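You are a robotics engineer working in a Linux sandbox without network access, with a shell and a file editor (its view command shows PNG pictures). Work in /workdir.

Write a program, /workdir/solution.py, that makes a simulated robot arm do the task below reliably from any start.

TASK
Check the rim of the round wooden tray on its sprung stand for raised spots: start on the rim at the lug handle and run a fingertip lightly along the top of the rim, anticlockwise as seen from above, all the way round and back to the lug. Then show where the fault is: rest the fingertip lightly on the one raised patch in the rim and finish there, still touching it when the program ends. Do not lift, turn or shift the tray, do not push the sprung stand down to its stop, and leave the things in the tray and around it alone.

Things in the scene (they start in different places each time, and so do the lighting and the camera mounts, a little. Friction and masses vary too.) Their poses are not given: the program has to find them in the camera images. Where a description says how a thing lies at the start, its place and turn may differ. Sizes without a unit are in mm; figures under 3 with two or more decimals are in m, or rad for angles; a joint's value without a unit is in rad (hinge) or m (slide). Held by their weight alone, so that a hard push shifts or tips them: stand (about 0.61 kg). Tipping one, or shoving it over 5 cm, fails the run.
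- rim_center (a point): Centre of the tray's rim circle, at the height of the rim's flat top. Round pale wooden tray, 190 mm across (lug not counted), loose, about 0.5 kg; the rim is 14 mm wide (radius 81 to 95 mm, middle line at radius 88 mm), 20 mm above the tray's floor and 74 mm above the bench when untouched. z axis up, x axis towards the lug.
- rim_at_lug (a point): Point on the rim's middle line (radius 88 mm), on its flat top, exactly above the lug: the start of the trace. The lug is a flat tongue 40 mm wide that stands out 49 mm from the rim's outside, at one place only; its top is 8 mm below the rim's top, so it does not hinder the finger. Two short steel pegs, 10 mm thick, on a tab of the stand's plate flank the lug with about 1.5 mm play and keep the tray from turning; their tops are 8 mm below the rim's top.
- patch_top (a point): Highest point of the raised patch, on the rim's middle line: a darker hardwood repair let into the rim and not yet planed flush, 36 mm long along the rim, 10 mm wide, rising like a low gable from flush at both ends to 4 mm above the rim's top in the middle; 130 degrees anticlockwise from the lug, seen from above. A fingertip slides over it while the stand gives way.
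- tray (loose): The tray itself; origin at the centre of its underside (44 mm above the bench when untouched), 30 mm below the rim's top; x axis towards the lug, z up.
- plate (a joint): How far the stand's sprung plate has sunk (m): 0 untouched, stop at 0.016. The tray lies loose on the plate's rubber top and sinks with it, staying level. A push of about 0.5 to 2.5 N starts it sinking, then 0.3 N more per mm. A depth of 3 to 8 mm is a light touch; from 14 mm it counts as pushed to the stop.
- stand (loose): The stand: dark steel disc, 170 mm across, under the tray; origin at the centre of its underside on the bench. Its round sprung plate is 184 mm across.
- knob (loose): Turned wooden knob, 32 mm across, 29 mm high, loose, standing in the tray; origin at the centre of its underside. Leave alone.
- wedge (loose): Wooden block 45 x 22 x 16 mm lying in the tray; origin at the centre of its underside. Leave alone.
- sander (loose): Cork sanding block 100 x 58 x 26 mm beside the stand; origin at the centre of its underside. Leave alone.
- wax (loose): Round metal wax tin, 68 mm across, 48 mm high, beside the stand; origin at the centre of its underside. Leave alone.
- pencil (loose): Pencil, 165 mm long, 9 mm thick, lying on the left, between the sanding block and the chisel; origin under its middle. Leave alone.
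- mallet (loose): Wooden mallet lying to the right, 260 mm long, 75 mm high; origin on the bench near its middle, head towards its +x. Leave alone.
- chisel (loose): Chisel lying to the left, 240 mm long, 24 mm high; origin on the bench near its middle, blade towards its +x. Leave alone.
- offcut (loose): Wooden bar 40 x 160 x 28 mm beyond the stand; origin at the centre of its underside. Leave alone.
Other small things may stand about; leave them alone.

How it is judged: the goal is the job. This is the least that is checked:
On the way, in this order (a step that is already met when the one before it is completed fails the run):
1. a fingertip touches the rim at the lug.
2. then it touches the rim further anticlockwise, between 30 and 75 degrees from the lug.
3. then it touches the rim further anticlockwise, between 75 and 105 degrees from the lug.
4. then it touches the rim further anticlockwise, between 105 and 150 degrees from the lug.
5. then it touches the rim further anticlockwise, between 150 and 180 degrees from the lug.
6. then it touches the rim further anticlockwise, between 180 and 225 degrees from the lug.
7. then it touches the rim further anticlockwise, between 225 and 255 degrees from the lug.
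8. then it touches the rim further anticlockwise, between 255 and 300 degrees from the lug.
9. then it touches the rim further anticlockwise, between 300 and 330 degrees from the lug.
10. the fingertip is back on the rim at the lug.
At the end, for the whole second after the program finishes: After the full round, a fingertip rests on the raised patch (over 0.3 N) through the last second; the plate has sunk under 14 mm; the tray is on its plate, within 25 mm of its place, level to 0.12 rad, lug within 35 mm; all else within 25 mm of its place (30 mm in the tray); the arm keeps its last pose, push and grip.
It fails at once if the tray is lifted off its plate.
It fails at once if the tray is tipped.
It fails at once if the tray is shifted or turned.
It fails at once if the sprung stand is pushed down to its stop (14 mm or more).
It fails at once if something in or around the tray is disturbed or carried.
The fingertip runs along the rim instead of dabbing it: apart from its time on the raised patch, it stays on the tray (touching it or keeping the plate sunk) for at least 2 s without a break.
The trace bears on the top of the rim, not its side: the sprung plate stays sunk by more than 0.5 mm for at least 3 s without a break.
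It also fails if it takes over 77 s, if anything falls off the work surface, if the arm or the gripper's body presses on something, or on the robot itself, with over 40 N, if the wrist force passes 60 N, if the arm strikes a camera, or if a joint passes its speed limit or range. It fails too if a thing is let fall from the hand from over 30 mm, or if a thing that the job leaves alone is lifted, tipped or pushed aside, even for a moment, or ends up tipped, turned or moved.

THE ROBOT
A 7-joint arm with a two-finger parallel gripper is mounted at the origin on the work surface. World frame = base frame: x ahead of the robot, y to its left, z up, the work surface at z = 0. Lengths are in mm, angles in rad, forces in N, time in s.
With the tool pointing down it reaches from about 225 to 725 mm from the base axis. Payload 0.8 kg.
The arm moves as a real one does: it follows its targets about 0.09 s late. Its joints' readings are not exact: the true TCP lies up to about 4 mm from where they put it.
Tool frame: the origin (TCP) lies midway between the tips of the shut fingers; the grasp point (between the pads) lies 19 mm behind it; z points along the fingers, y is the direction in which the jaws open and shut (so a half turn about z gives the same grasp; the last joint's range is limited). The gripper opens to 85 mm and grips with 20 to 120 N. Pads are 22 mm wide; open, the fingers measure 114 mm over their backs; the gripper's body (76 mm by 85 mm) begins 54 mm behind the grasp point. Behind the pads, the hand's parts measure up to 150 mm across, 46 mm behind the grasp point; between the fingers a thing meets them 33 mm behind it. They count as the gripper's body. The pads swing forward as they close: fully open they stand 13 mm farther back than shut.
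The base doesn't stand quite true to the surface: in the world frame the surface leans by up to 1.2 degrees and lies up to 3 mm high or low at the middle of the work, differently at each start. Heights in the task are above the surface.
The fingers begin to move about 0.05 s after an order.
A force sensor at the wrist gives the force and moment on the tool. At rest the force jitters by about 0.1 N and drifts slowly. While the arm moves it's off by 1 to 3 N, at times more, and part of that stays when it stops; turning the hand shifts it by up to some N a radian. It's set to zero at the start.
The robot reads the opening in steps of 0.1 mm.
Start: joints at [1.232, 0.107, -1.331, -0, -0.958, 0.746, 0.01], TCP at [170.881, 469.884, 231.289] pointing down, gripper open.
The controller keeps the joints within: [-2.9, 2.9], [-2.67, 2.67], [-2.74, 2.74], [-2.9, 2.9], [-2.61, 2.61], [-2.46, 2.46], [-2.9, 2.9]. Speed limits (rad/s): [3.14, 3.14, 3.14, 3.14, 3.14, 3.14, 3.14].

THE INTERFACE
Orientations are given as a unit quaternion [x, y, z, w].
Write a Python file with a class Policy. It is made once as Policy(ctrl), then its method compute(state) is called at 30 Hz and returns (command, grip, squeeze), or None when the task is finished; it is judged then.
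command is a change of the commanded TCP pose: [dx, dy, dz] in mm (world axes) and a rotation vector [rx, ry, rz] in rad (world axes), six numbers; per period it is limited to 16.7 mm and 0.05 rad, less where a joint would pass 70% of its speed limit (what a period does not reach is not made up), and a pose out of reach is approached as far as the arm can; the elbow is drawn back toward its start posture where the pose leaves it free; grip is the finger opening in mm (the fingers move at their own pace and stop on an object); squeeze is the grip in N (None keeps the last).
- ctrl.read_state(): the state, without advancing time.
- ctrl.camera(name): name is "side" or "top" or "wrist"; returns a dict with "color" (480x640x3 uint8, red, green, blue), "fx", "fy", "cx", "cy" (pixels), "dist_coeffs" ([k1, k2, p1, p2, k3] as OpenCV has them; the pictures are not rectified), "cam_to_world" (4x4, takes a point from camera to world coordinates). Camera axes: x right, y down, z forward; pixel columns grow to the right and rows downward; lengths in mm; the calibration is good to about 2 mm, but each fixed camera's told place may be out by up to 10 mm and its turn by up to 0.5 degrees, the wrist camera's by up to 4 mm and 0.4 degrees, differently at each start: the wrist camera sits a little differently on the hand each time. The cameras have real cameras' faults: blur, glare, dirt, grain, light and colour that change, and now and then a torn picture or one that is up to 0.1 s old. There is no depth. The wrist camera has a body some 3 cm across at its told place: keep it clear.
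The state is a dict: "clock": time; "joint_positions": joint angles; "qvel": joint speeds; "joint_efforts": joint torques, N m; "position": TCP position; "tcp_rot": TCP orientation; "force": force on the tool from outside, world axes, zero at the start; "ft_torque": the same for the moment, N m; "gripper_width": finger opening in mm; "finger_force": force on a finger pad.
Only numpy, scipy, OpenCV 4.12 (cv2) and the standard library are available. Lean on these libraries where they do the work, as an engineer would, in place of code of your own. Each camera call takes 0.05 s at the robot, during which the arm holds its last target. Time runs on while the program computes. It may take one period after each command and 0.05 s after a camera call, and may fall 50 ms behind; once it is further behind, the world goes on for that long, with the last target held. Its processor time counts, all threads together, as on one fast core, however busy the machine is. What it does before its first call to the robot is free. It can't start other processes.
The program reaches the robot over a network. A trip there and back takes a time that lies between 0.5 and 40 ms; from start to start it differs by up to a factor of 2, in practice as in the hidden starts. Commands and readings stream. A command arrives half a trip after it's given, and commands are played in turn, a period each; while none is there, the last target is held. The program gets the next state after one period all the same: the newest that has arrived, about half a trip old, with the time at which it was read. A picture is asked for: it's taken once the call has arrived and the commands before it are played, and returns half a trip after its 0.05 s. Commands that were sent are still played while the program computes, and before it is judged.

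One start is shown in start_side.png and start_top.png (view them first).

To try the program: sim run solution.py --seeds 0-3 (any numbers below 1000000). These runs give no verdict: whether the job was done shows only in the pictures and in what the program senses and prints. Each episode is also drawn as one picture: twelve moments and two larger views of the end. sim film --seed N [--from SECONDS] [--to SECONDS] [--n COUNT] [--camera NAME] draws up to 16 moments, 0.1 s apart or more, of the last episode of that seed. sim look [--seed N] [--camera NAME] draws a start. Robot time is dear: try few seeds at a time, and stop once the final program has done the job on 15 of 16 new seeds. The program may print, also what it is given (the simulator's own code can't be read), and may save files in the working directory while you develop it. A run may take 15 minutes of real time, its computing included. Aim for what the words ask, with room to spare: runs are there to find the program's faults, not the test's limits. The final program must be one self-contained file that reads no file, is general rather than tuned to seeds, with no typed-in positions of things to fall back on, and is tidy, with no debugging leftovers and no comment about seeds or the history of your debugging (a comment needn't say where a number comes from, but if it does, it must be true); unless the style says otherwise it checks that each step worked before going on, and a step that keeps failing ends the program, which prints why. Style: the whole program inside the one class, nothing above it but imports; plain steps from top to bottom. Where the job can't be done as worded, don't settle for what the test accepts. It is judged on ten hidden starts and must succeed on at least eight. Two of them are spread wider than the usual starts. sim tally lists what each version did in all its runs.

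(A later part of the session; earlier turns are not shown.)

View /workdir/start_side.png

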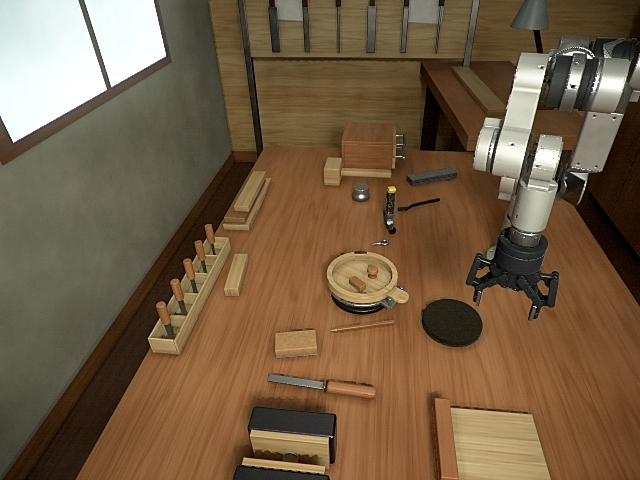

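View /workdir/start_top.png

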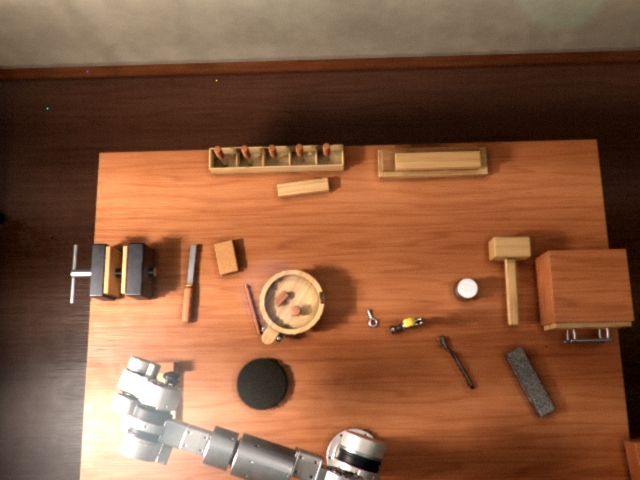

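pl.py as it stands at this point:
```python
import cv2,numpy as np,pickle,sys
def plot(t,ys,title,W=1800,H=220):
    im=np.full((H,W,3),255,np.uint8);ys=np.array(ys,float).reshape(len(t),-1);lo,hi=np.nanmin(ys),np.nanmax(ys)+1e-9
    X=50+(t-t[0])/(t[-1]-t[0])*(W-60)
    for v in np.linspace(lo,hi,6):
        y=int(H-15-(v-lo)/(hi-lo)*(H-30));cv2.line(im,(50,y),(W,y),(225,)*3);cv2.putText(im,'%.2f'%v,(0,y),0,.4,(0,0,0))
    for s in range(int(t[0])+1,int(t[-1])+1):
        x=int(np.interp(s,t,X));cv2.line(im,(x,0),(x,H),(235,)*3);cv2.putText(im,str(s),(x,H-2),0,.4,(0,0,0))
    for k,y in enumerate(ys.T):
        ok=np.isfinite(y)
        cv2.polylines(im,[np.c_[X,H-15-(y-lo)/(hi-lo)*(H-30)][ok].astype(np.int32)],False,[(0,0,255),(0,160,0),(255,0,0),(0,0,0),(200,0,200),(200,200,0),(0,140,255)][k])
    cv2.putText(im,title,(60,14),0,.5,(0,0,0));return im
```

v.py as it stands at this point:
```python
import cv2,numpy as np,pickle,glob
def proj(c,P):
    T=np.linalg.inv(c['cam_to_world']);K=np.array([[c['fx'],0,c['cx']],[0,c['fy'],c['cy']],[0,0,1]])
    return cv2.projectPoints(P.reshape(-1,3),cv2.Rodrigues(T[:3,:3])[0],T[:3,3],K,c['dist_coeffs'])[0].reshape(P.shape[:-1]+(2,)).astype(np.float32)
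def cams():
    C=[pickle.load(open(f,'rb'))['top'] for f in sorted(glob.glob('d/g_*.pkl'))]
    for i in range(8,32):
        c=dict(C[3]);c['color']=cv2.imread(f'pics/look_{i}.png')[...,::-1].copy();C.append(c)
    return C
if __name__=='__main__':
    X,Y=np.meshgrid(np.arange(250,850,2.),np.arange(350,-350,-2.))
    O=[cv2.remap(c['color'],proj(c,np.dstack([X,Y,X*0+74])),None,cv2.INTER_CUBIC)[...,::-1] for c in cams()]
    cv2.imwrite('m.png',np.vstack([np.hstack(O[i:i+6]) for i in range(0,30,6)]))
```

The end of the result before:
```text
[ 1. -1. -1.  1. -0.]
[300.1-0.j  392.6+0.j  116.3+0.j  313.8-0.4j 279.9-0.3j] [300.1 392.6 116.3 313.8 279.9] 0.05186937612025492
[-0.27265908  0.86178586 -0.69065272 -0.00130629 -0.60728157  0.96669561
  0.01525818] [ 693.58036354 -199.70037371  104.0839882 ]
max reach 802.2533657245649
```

```bash
cd /workdir; cat > solution.py <<'E'
import cv2
import numpy as np
from scipy.ndimage import gaussian_filter, uniform_filter1d
from scipy.optimize import least_squares
from scipy.spatial.transform import Rotation


class Policy:
    """Run the shut fingertips once round the tray's rim, then rest them on the raised patch.

    job() lists the steps. Steps that take time are generators, which yield one command per
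    period. Lengths are in mm, angles in rad, forces in N.
    """

    RATE = 30

    # The tray and its stand.
    RIM_HEIGHT = 74.0
    RIM_INNER, RIM_MIDDLE, RIM_OUTER = 81.0, 88.0, 95.0
    LUG_HALF_WIDTH, LUG_END, LUG_DROP = 20.0, 144.0, 8.0
    PATCH_ANGLE, PATCH_HALF_LENGTH, PATCH_RISE = np.radians(130), 18.0, 4.0
    SPRING = 0.3            # N per mm of sinking

    # How the job is done.
    VIEW_HEIGHT = 160.0     # fingertips above the rim for the wrist pictures
    HOVER = 14.0            # fingertips above a spot before feeling for it
    TIP_HALF_LENGTH = 9.0
    TOUCH_FORCE = 0.7
    FORCE_LIMIT = 10.0
    DEPTH = 5.0             # how far the plate is kept sunk
    TRIM_LIMIT = 2.5        # the most that the force reading may change the finger's height
    TRIM_TIME = 1.5         # s
    TRACE_TIME = 22.0       # s

    class Failed(Exception):
        """A step did not work."""

    def __init__(self, ctrl):
        self.ctrl = ctrl
        self.state = ctrl.read_state()
        self.adopt_measured_pose()
        self.grip = 0.0
        self.forces = []
        self.force_zero = np.zeros(3)
        self.steps = self.job()

    def compute(self, state):
        self.state = state
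        self.forces.append(np.array(state["force"]))
        command = next(self.steps, None)
        return None if command is None else (command, self.grip, 20.0)

    def job(self):
        try:
            rough_centre = yield from self.retry(self.find_tray)
            yield from self.retry(self.measure_tray, rough_centre)
            rim_z = yield from self.retry(self.touch_rim, self.lug, 0.0)
            self.centre[2] += rim_z - self.rim_point(self.lug)[2]
            yield from self.trace_rim()
            yield from self.lift()
            patch = self.lug + self.PATCH_ANGLE
            patch_z = yield from self.retry(self.touch_rim, patch, self.PATCH_RISE)
            print(f"Resting on the patch with {self.force(15)[2]:.1f} N; "
                  f"it feels {patch_z - self.rim_point(patch)[2]:.1f} mm high.")
        except self.Failed as reason:
            print(f"Giving up: {reason}.")
            yield from self.lift()

    def retry(self, step, *args):
        for _ in range(2):
            try:
                return (yield from step(*args))
            except self.Failed as reason:
                print(f"Trying again: {reason}.")
                yield from self.lift()
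        return (yield from step(*args))

    # ---- The steps ----

    def find_tray(self):
        """Return the rim's rough centre, from the top camera."""
        yield from self.wait(0.3)
        return self.find_ring(self.picture("top"), (150, 900), (-600, 600))

    def measure_tray(self, rough_centre):
        """Set the rim's centre and slope and the lug's direction, from two wrist pictures.

        The hand makes a half turn between them, so that the camera's mounting error cancels.
        """
        x, y, z = rough_centre
        bearing = np.arctan2(y, x)
        self.down = Rotation.from_euler("xz", [np.pi, bearing])
        views, edges = [], []
        for turn in (np.pi / 2, -np.pi / 2):
            hand = Rotation.from_euler("z", turn) * self.down
            for _ in range(2):
                yield from self.move([x, y, z + self.VIEW_HEIGHT], hand)
                yield from self.wait(0.8)
                self.adopt_measured_pose()
                view = self.picture("wrist")
                seen = self.find_ring(view, (x - 160, x + 160), (y - 160, y + 160))
                if views or np.hypot(seen[0] - x, seen[1] - y) < 5:
                    break
                x, y = seen[:2]
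            views.append(view)
            edges.append(self.outer_edge(view, seen))
        self.fit_rim(views, edges)
        self.lug = self.find_lug(views)
        print(f"Rim centre {self.centre.round(1)}, lug at {np.degrees(self.lug):.0f} degrees.")
        yield from self.move(self.position, self.down)

    def touch_rim(self, angle, rise):
        """Feel down for the rim, press it lightly, and return the height of first contact."""
        spot = self.rim_point(angle) + [0, 0, rise]
        yield from self.move(spot + [0, 0, 40])
        yield from self.move(spot + [0, 0, self.HOVER])
        yield from self.wait(0.8)
        self.force_zero = np.mean(self.forces[-12:], axis=0)
        heights = []
        while len(heights) < 7 or self.force(7)[2] < self.TOUCH_FORCE:
            if self.position[2] < spot[2] - 8:
                raise self.Failed("the finger felt nothing where the rim should be")
            yield self.step_to(self.position - [0, 0, 5 / self.RATE])
            heights.append(self.state["position"][2])
        contact_z = heights[-5]
        yield from self.move([spot[0], spot[1], contact_z - self.DEPTH])
        yield from self.wait(0.8)
        if self.force(15)[2] < 0.8 * self.SPRING * self.DEPTH:
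            raise self.Failed("the stand does not push back on the finger")
        return contact_z

    def trace_rim(self):
        """Slide anticlockwise from the lug back to the lug, keeping the push even."""
        push = self.force(15)[2]
        count = int(self.TRACE_TIME * self.RATE)
        ticks = np.arange(count)
        speed = np.minimum(np.minimum(ticks + 1, count - ticks), self.RATE)
        trim = 0.0
        for turned in 2 * np.pi * np.cumsum(speed) / speed.sum():
            from_patch = abs(turned - self.PATCH_ANGLE) * self.RIM_MIDDLE - self.TIP_HALF_LENGTH
            rise = np.interp(from_patch, [0, self.PATCH_HALF_LENGTH], [self.PATCH_RISE, 0])
            too_deep = (self.force(5)[2] - push) / self.SPRING
            trim = np.clip(trim + too_deep / (self.TRIM_TIME * self.RATE),
                           -self.TRIM_LIMIT, self.TRIM_LIMIT)
            yield self.step_to(self.rim_point(self.lug + turned) + [0, 0, rise + trim - self.DEPTH])
            if np.linalg.norm(self.force(5)) > self.FORCE_LIMIT:
                raise self.Failed("the finger caught on something along the rim")
            if np.linalg.norm(self.state["position"] - self.position) > 12:
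                raise self.Failed("the arm cannot follow the rim")
        yield from self.wait(0.7)

    def lift(self):
        yield from self.move(self.position + [0, 0, 45])

    # ---- Moving and feeling ----

    def adopt_measured_pose(self):
        """Take the settled arm's pose as the commanded pose, which cannot be read."""
        self.position = np.array(self.state["position"], float)
        self.hand = Rotation.from_quat(self.state["tcp_rot"])

    def step_to(self, position, turn=(0.0, 0.0, 0.0)):
        command = np.r_[position - self.position, turn]
        self.position = position
        self.hand = Rotation.from_rotvec(turn) * self.hand
        return command

    def move(self, position, hand=None):
        """Go to a pose in a straight line, starting and stopping gently."""
        shift = position - self.position
        turn = np.zeros(3) if hand is None else (hand * self.hand.inv()).as_rotvec()
        seconds = 0.5 + max(np.linalg.norm(shift) / 200, np.linalg.norm(turn) / 1.2)
        phase = np.linspace(0, np.pi, int(seconds * self.RATE) + 1)
        for share in -np.diff(np.cos(phase)) / 2:
            yield self.step_to(self.position + share * shift, share * turn)

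    def wait(self, seconds):
        for _ in range(round(seconds * self.RATE)):
            yield np.zeros(6)

    def force(self, readings):
        """The contact force, as the median of the latest readings."""
        return np.median(self.forces[-readings:], axis=0) - self.force_zero

    def rim_point(self, angle):
        """The point of the rim's middle line in the given world direction from its centre."""
        offset = self.RIM_MIDDLE * np.array([np.cos(angle), np.sin(angle)])
        return self.centre + np.r_[offset, self.slope @ offset]

    # ---- Seeing ----

    def picture(self, camera):
        """The median of three frames, against grain and tearing, as log brightness.

        Red is left out: the pale tray differs from the reddish bench in green and blue.
        """
        frames = [self.ctrl.camera(camera) for _ in range(3)]
        shades = [frame["color"][..., 1:].mean(axis=2, dtype=np.float32) for frame in frames]
        return dict(frames[-1], shade=np.log(np.median(shades, axis=0) + 15))

    @staticmethod
    def sample(view, origin, offsets):
        """Brightness at a grid of level offsets (x + iy) from a point; NaN outside the picture."""
        points = origin + np.stack([offsets.real, offsets.imag, np.zeros(offsets.shape)], axis=-1)
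        to_camera = np.linalg.inv(view["cam_to_world"])
        lens = np.array([[view["fx"], 0, view["cx"]], [0, view["fy"], view["cy"]], [0, 0, 1]])
        pixels, _ = cv2.projectPoints(points.reshape(-1, 3), cv2.Rodrigues(to_camera[:3, :3])[0],
                                      to_camera[:3, 3], lens, np.asarray(view["dist_coeffs"]))
        pixels = pixels.reshape(*offsets.shape, 2).astype(np.float32)
        return cv2.remap(view["shade"], pixels, None, cv2.INTER_LINEAR, borderValue=np.nan)

    def find_ring(self, view, x_range, y_range):
        """The centre of the best pale ring of the rim's size within a stretch of the bench."""
        cell = 2.5
        grid = np.arange(*x_range, cell) + 1j * np.arange(*y_range, cell)[:, None]
        shade = gaussian_filter(self.sample(view, [0, 0, self.RIM_HEIGHT], grid), 0.8)
        grad_y, grad_x = np.nan_to_num(np.gradient(shade))
        strength = np.hypot(grad_x, grad_y) + 0.02
        u, v = np.meshgrid(*[np.arange(-105, 105 + cell, cell)] * 2)
        radius, angle = np.hypot(u, v), np.arctan2(v, u)
        ring = (np.exp(-((radius - self.RIM_INNER) / cell) ** 2)
                - np.exp(-((radius - self.RIM_OUTER) / cell) ** 2))
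        ring /= np.abs(ring).sum()
        match = (cv2.filter2D(grad_x / strength, -1, ring * np.cos(angle))
                 + cv2.filter2D(grad_y / strength, -1, ring * np.sin(angle)))
        if match.max() < 0.35:
            raise self.Failed("the tray's rim is not to be seen")
        best = grid.flat[match.argmax()]
        return np.array([best.real, best.imag, self.RIM_HEIGHT])

    def outer_edge(self, view, centre):
        """Points of the rim's outer edge, as they appear on the level plane through centre."""
        directions = np.exp(1j * np.radians(np.arange(360)))
        radii = self.RIM_OUTER + np.arange(-7, 7, 0.1)
        shade = self.sample(view, centre, directions[:, None] * radii)
        fall = -np.nan_to_num(gaussian_filter(shade, (1, 6), order=(0, 1), mode=("wrap", "nearest")))
        clear = (fall.max(axis=1) > 0.003) & np.isfinite(shade).all(axis=1)
        if clear.sum() < 180:
            raise self.Failed("too little of the rim's edge is to be seen")
        edge = (directions * radii[fall.argmax(axis=1)])[clear]
        return centre + np.c_[edge.real, edge.imag, np.zeros(len(edge))]

    def fit_rim(self, views, edges):
        """Fit a leaning circle, and the camera's sideways mounting error, to both views' edges."""
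        def misfit(guess):
            centre, normal, error = guess[:3], np.r_[-guess[3:5], 1], np.r_[guess[5:], 0]
            radii = []
            for view, edge, sign in zip(views, edges, (1, -1)):
                rays = edge - view["cam_to_world"][:3, 3]
                eye = view["cam_to_world"][:3, 3] + sign * error - centre
                hits = eye - rays * (eye @ normal / (rays @ normal))[:, None]
                radii.append(np.linalg.norm(hits, axis=1))
            return np.concatenate(radii) - self.RIM_OUTER

        fit = least_squares(misfit, np.r_[edges[0].mean(axis=0), np.zeros(4)],
                            loss="soft_l1", x_scale="jac")
        fit = least_squares(misfit, fit.x, loss="cauchy", f_scale=0.6, x_scale="jac")
        self.centre, self.slope = fit.x[:3], fit.x[3:5]
        if np.median(np.abs(fit.fun)) > 1 or abs(self.centre[2] - self.RIM_HEIGHT) > 18:
            raise self.Failed("the wrist pictures disagree about the rim")

    def find_lug(self, views):
        """The direction in which there is a pale tongue, with the dark patch in its place after it."""
        directions = np.exp(1j * np.radians(np.arange(360)))[:, None]
        outward = np.exp(1j * np.linspace(-np.pi / 2, np.pi / 2, 25))
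        rounded_end = self.LUG_END + self.LUG_HALF_WIDTH * (outward - 1)
        lug_level = self.centre - [0, 0, self.LUG_DROP]
        tongue, dark = [], []
        for view in views:
            inside = self.sample(view, lug_level, directions * (rounded_end - 5 * outward))
            outside = self.sample(view, lug_level, directions * (rounded_end + 5 * outward))
            tongue.append(np.nan_to_num(np.tanh((inside - outside) / 0.15)).mean(axis=1))
            across = self.RIM_MIDDLE + np.arange(-2, 3)
            rim = self.sample(view, self.centre, directions * across).mean(axis=1)
            rim = np.nan_to_num(rim, nan=np.nanmedian(rim))
            dark.append(uniform_filter1d(rim, 45, mode="wrap") - uniform_filter1d(rim, 23, mode="wrap"))
        tongue = np.max(tongue, axis=0)
        dark = np.roll(np.mean(dark, axis=0), -round(np.degrees(self.PATCH_ANGLE)))
        best = np.argmax(tongue + 4 * dark)
        if tongue[best] < 0.25 or dark[best] < 0.05:
            raise self.Failed("the lug and the patch are not both to be seen")
        return np.radians(best)
E
cat > wrap.txt <<'E'

import pickle
Base=Policy
class Policy(Base):
    def __init__(s,c):
        s.log=[];s.pics=[];s.tag='';s.extra=[];super().__init__(c)
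    def picture(s,n):
        v=super().picture(n);s.pics.append(dict(v,name=n));return v
    def fit_rim(s,v,e):
        s.ve=(v,e);super().fit_rim(v,e);print('slope*88',(s.slope*88).round(2));s.c0=s.centre.copy()
    def shot(s):
        s.extra.append({n:[s.ctrl.camera(n) for _ in range(k)] for n,k in (('side',3),('wrist',1))})
    def touch_rim(s,a,r):
        if not s.extra: s.shot()
        s.tag='touch';z=yield from super().touch_rim(a,r);print('touch err',round(z-s.rim_point(a)[2]-r,2),'F',s.force(15).round(2),'zero',s.force_zero.round(2));s.shot();return z
    def trace_rim(s):
        s.tag='trace';yield from super().trace_rim();s.tag='';print('end F',s.force(15).round(2));s.shot()
    def compute(s,st):
        r=super().compute(st)
        s.log.append(dict(st,cmd=s.position.copy(),tag=s.tag,f0=s.force_zero.copy()))
        if r is None:
            n=int(s.pics[0]['cam_to_world'][0,3]*1000);print('id',n)
            pickle.dump({k:getattr(s,k,None) for k in 'log pics extra ve centre c0 slope lug'.split()},open('/workdir/d/r_%d.pkl'%n,'wb'))
        return r
E
cat solution.py wrap.txt > dev.py; sim run dev.py --seeds 27;  sim run dev.py --seeds 11
cat > an.py <<'E'
from pl import *
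import glob,os
O=[]
for f in sorted(glob.glob('d/r_*.pkl'),key=os.path.getmtime)[-int(sys.argv[1]):]:
    D=pickle.load(open(f,'rb'));L=D['log']
    i=[l['tag'] for l in L].index('touch')+60;L=L[i:];g=lambda k:np.array([l[k] for l in L])
    t=g('clock');p=g('position')-D['centre'];h=p[:,2]-p[:,:2]@D['slope'];F=g('force')-g('f0')
    O+=[plot(t,F,f+' F'),plot(t,np.c_[h,np.hypot(p[:,0],p[:,1])-88].clip(-9,4),'h, dr')]
    a=np.degrees(np.arctan2(p[:,1],p[:,0])-D['lug'])%360;m=(g('tag')=='trace')&(abs(a-130)>25)
    print(f,'felt slope resid',np.linalg.lstsq(np.c_[p[m,:2]/88,np.ones(m.sum())],(h+F[:,2]/.3)[m],rcond=None)[0].round(2),'vision',(D['slope']*88).round(2),'h',h[m].min().round(1),h[m].max().round(1))
cv2.imwrite('m.png',np.vstack(O))
E
python3 an.py 2
```

View /workdir/m.png

```text
seed 27: ran (50.89 s, 0.09 s of it while the program computed)
  peaks (forces smoothed over 0.04 s; joint_speed as a share of its limit): {'wrist_N': 4.41, 'joint_speed': 0.48}
  printed:
    slope*88 [0.95 1.04]
    Rim centre [630.6  56.5  71.1], lug at 314 degrees.
    touch err 5.38 F [-0.58  0.15  3.36] zero [-2.53 -1.54 -0.12]
    end F [-1.66 -1.47  3.29]
    touch err -0.22 F [-0.88 -0.06  3.49] zero [-2.62 -1.6  -0.36]
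    Resting on the patch with 3.5 N; it feels 3.8 mm high.
    id 196011
seed 27 drawn, picture: /workdir/pics/film_9_27.png
1 run
seed 11: ran (50.83 s, 0.07 s of it while the program computed)
  peaks (forces smoothed over 0.04 s; joint_speed as a share of its limit): {'wrist_N': 5.16, 'joint_speed': 0.48}
  printed:
    slope*88 [ 0.07 -0.76]
    Rim centre [616.9  48.7  65.7], lug at 189 degrees.
    touch err 4.01 F [-0.73 -0.38  3.53] zero [-1.43  1.29  0.37]
    end F [-0.75  1.75  3.59]
    touch err 0.94 F [-1.4   0.51  4.09] zero [-1.45  0.92  0.01]
    Resting on the patch with 4.1 N; it feels 4.9 mm high.
    id 197366
seed 11 drawn, picture: /workdir/pics/film_10_11.png
1 run
d/r_196011.pkl felt slope resid [0.05 0.04 5.72] vision [0.95 1.04] h -6.1 -4.9
d/r_197366.pkl felt slope resid [0.62 0.19 7.58] vision [ 0.07 -0.76] h -5.6 -3.3
```

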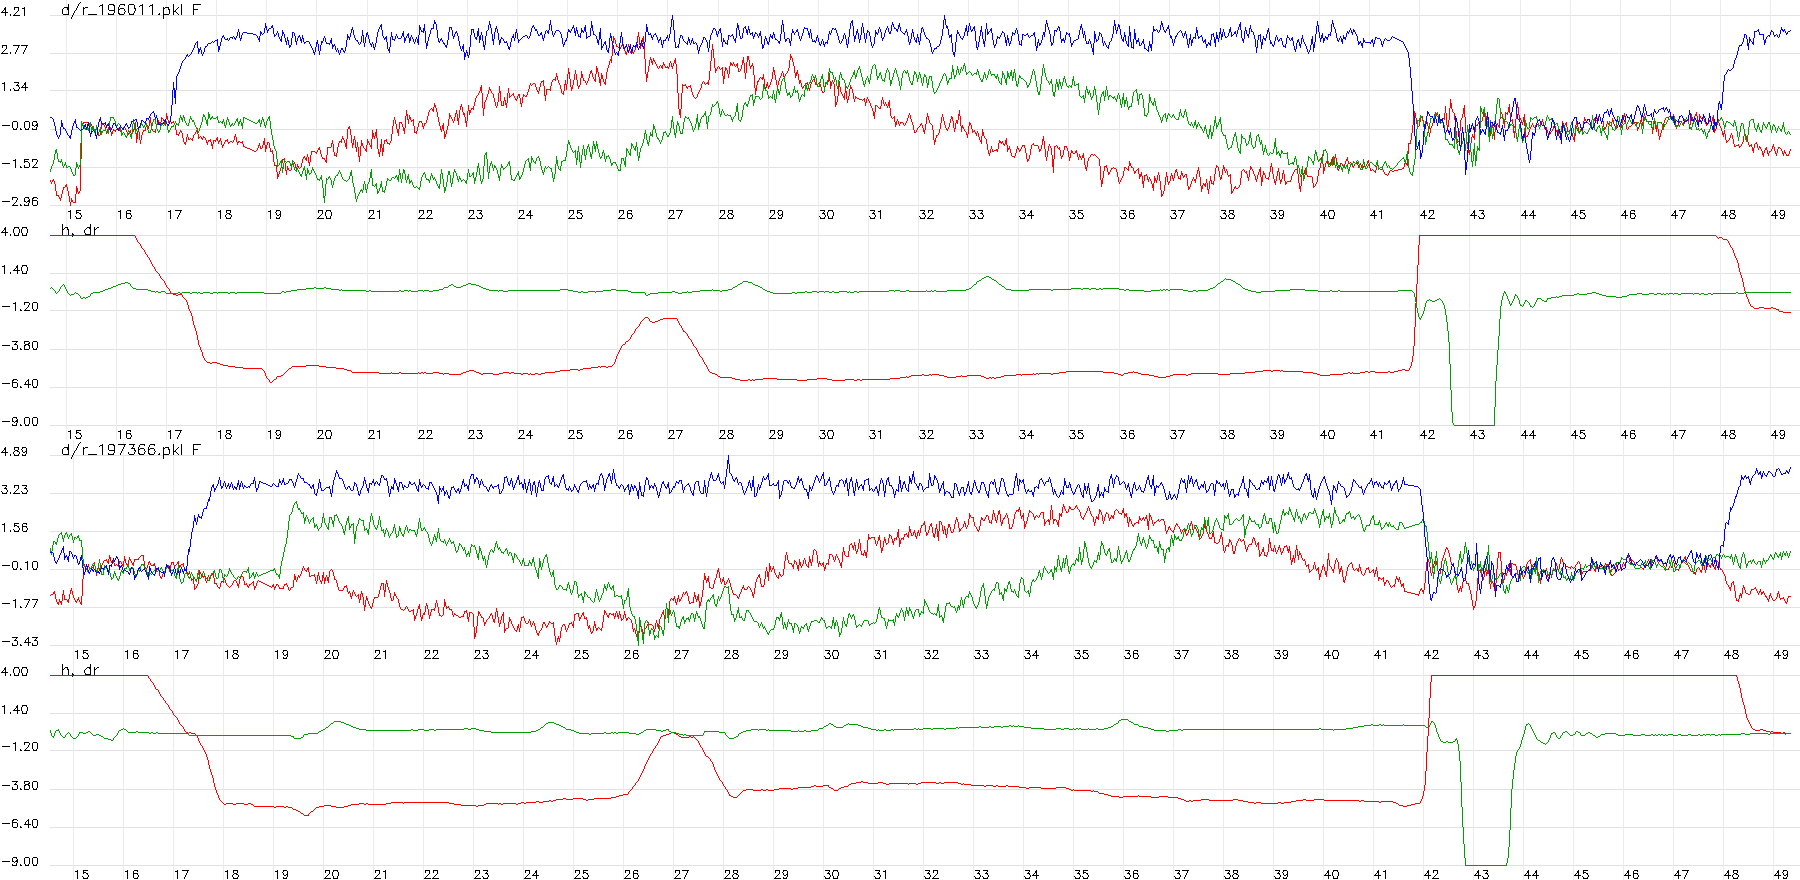

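```bash
cd /workdir; cat > an2.py <<'E'
from pl import *
import glob,os
from solution import Policy
from v import proj
O=[]
for f in sorted(glob.glob('d/r_*.pkl'),key=os.path.getmtime)[-int(sys.argv[1]):]:
    D=pickle.load(open(f,'rb'));C=D['c0'];row=[]
    for v,e in zip(*D['ve']):
        im=v['color'][...,::-1].copy()
        for u in proj(v,e): im[int(u[1]+.5)%480,int(u[0]+.5)%640]=(255,0,0)
        for a,dz in((0,0),(np.radians(130),4)):
            a+=D['lug'];cv2.circle(im,proj(v,C+np.array([[88*np.cos(a),88*np.sin(a),dz]]))[0].round().astype(int),3,(0,255,0),-1)
        row.append(cv2.resize(im,(480,360),interpolation=cv2.INTER_AREA))
    for k in (1,3): row.append(cv2.resize(D['extra'][k]['wrist'][0]['color'][...,::-1],(480,360)))
    O.append(np.hstack(row));row=[]
    for x in D['extra'][:4]:
        im=np.median([c['color'] for c in x['side']],0).astype(np.uint8)[...,::-1];u=proj(x['side'][0],C[None])[0].astype(int)
        row.append(cv2.resize(im[u[1]-45:u[1]+45,u[0]-60:u[0]+60],(480,360),interpolation=cv2.INTER_CUBIC))
    O.append(np.hstack(row))
cv2.imwrite('m2.png',np.vstack(O))
E
python3 an2.py 2
```

View /workdir/m2.png

View /workdir/pics/film_9_27.png

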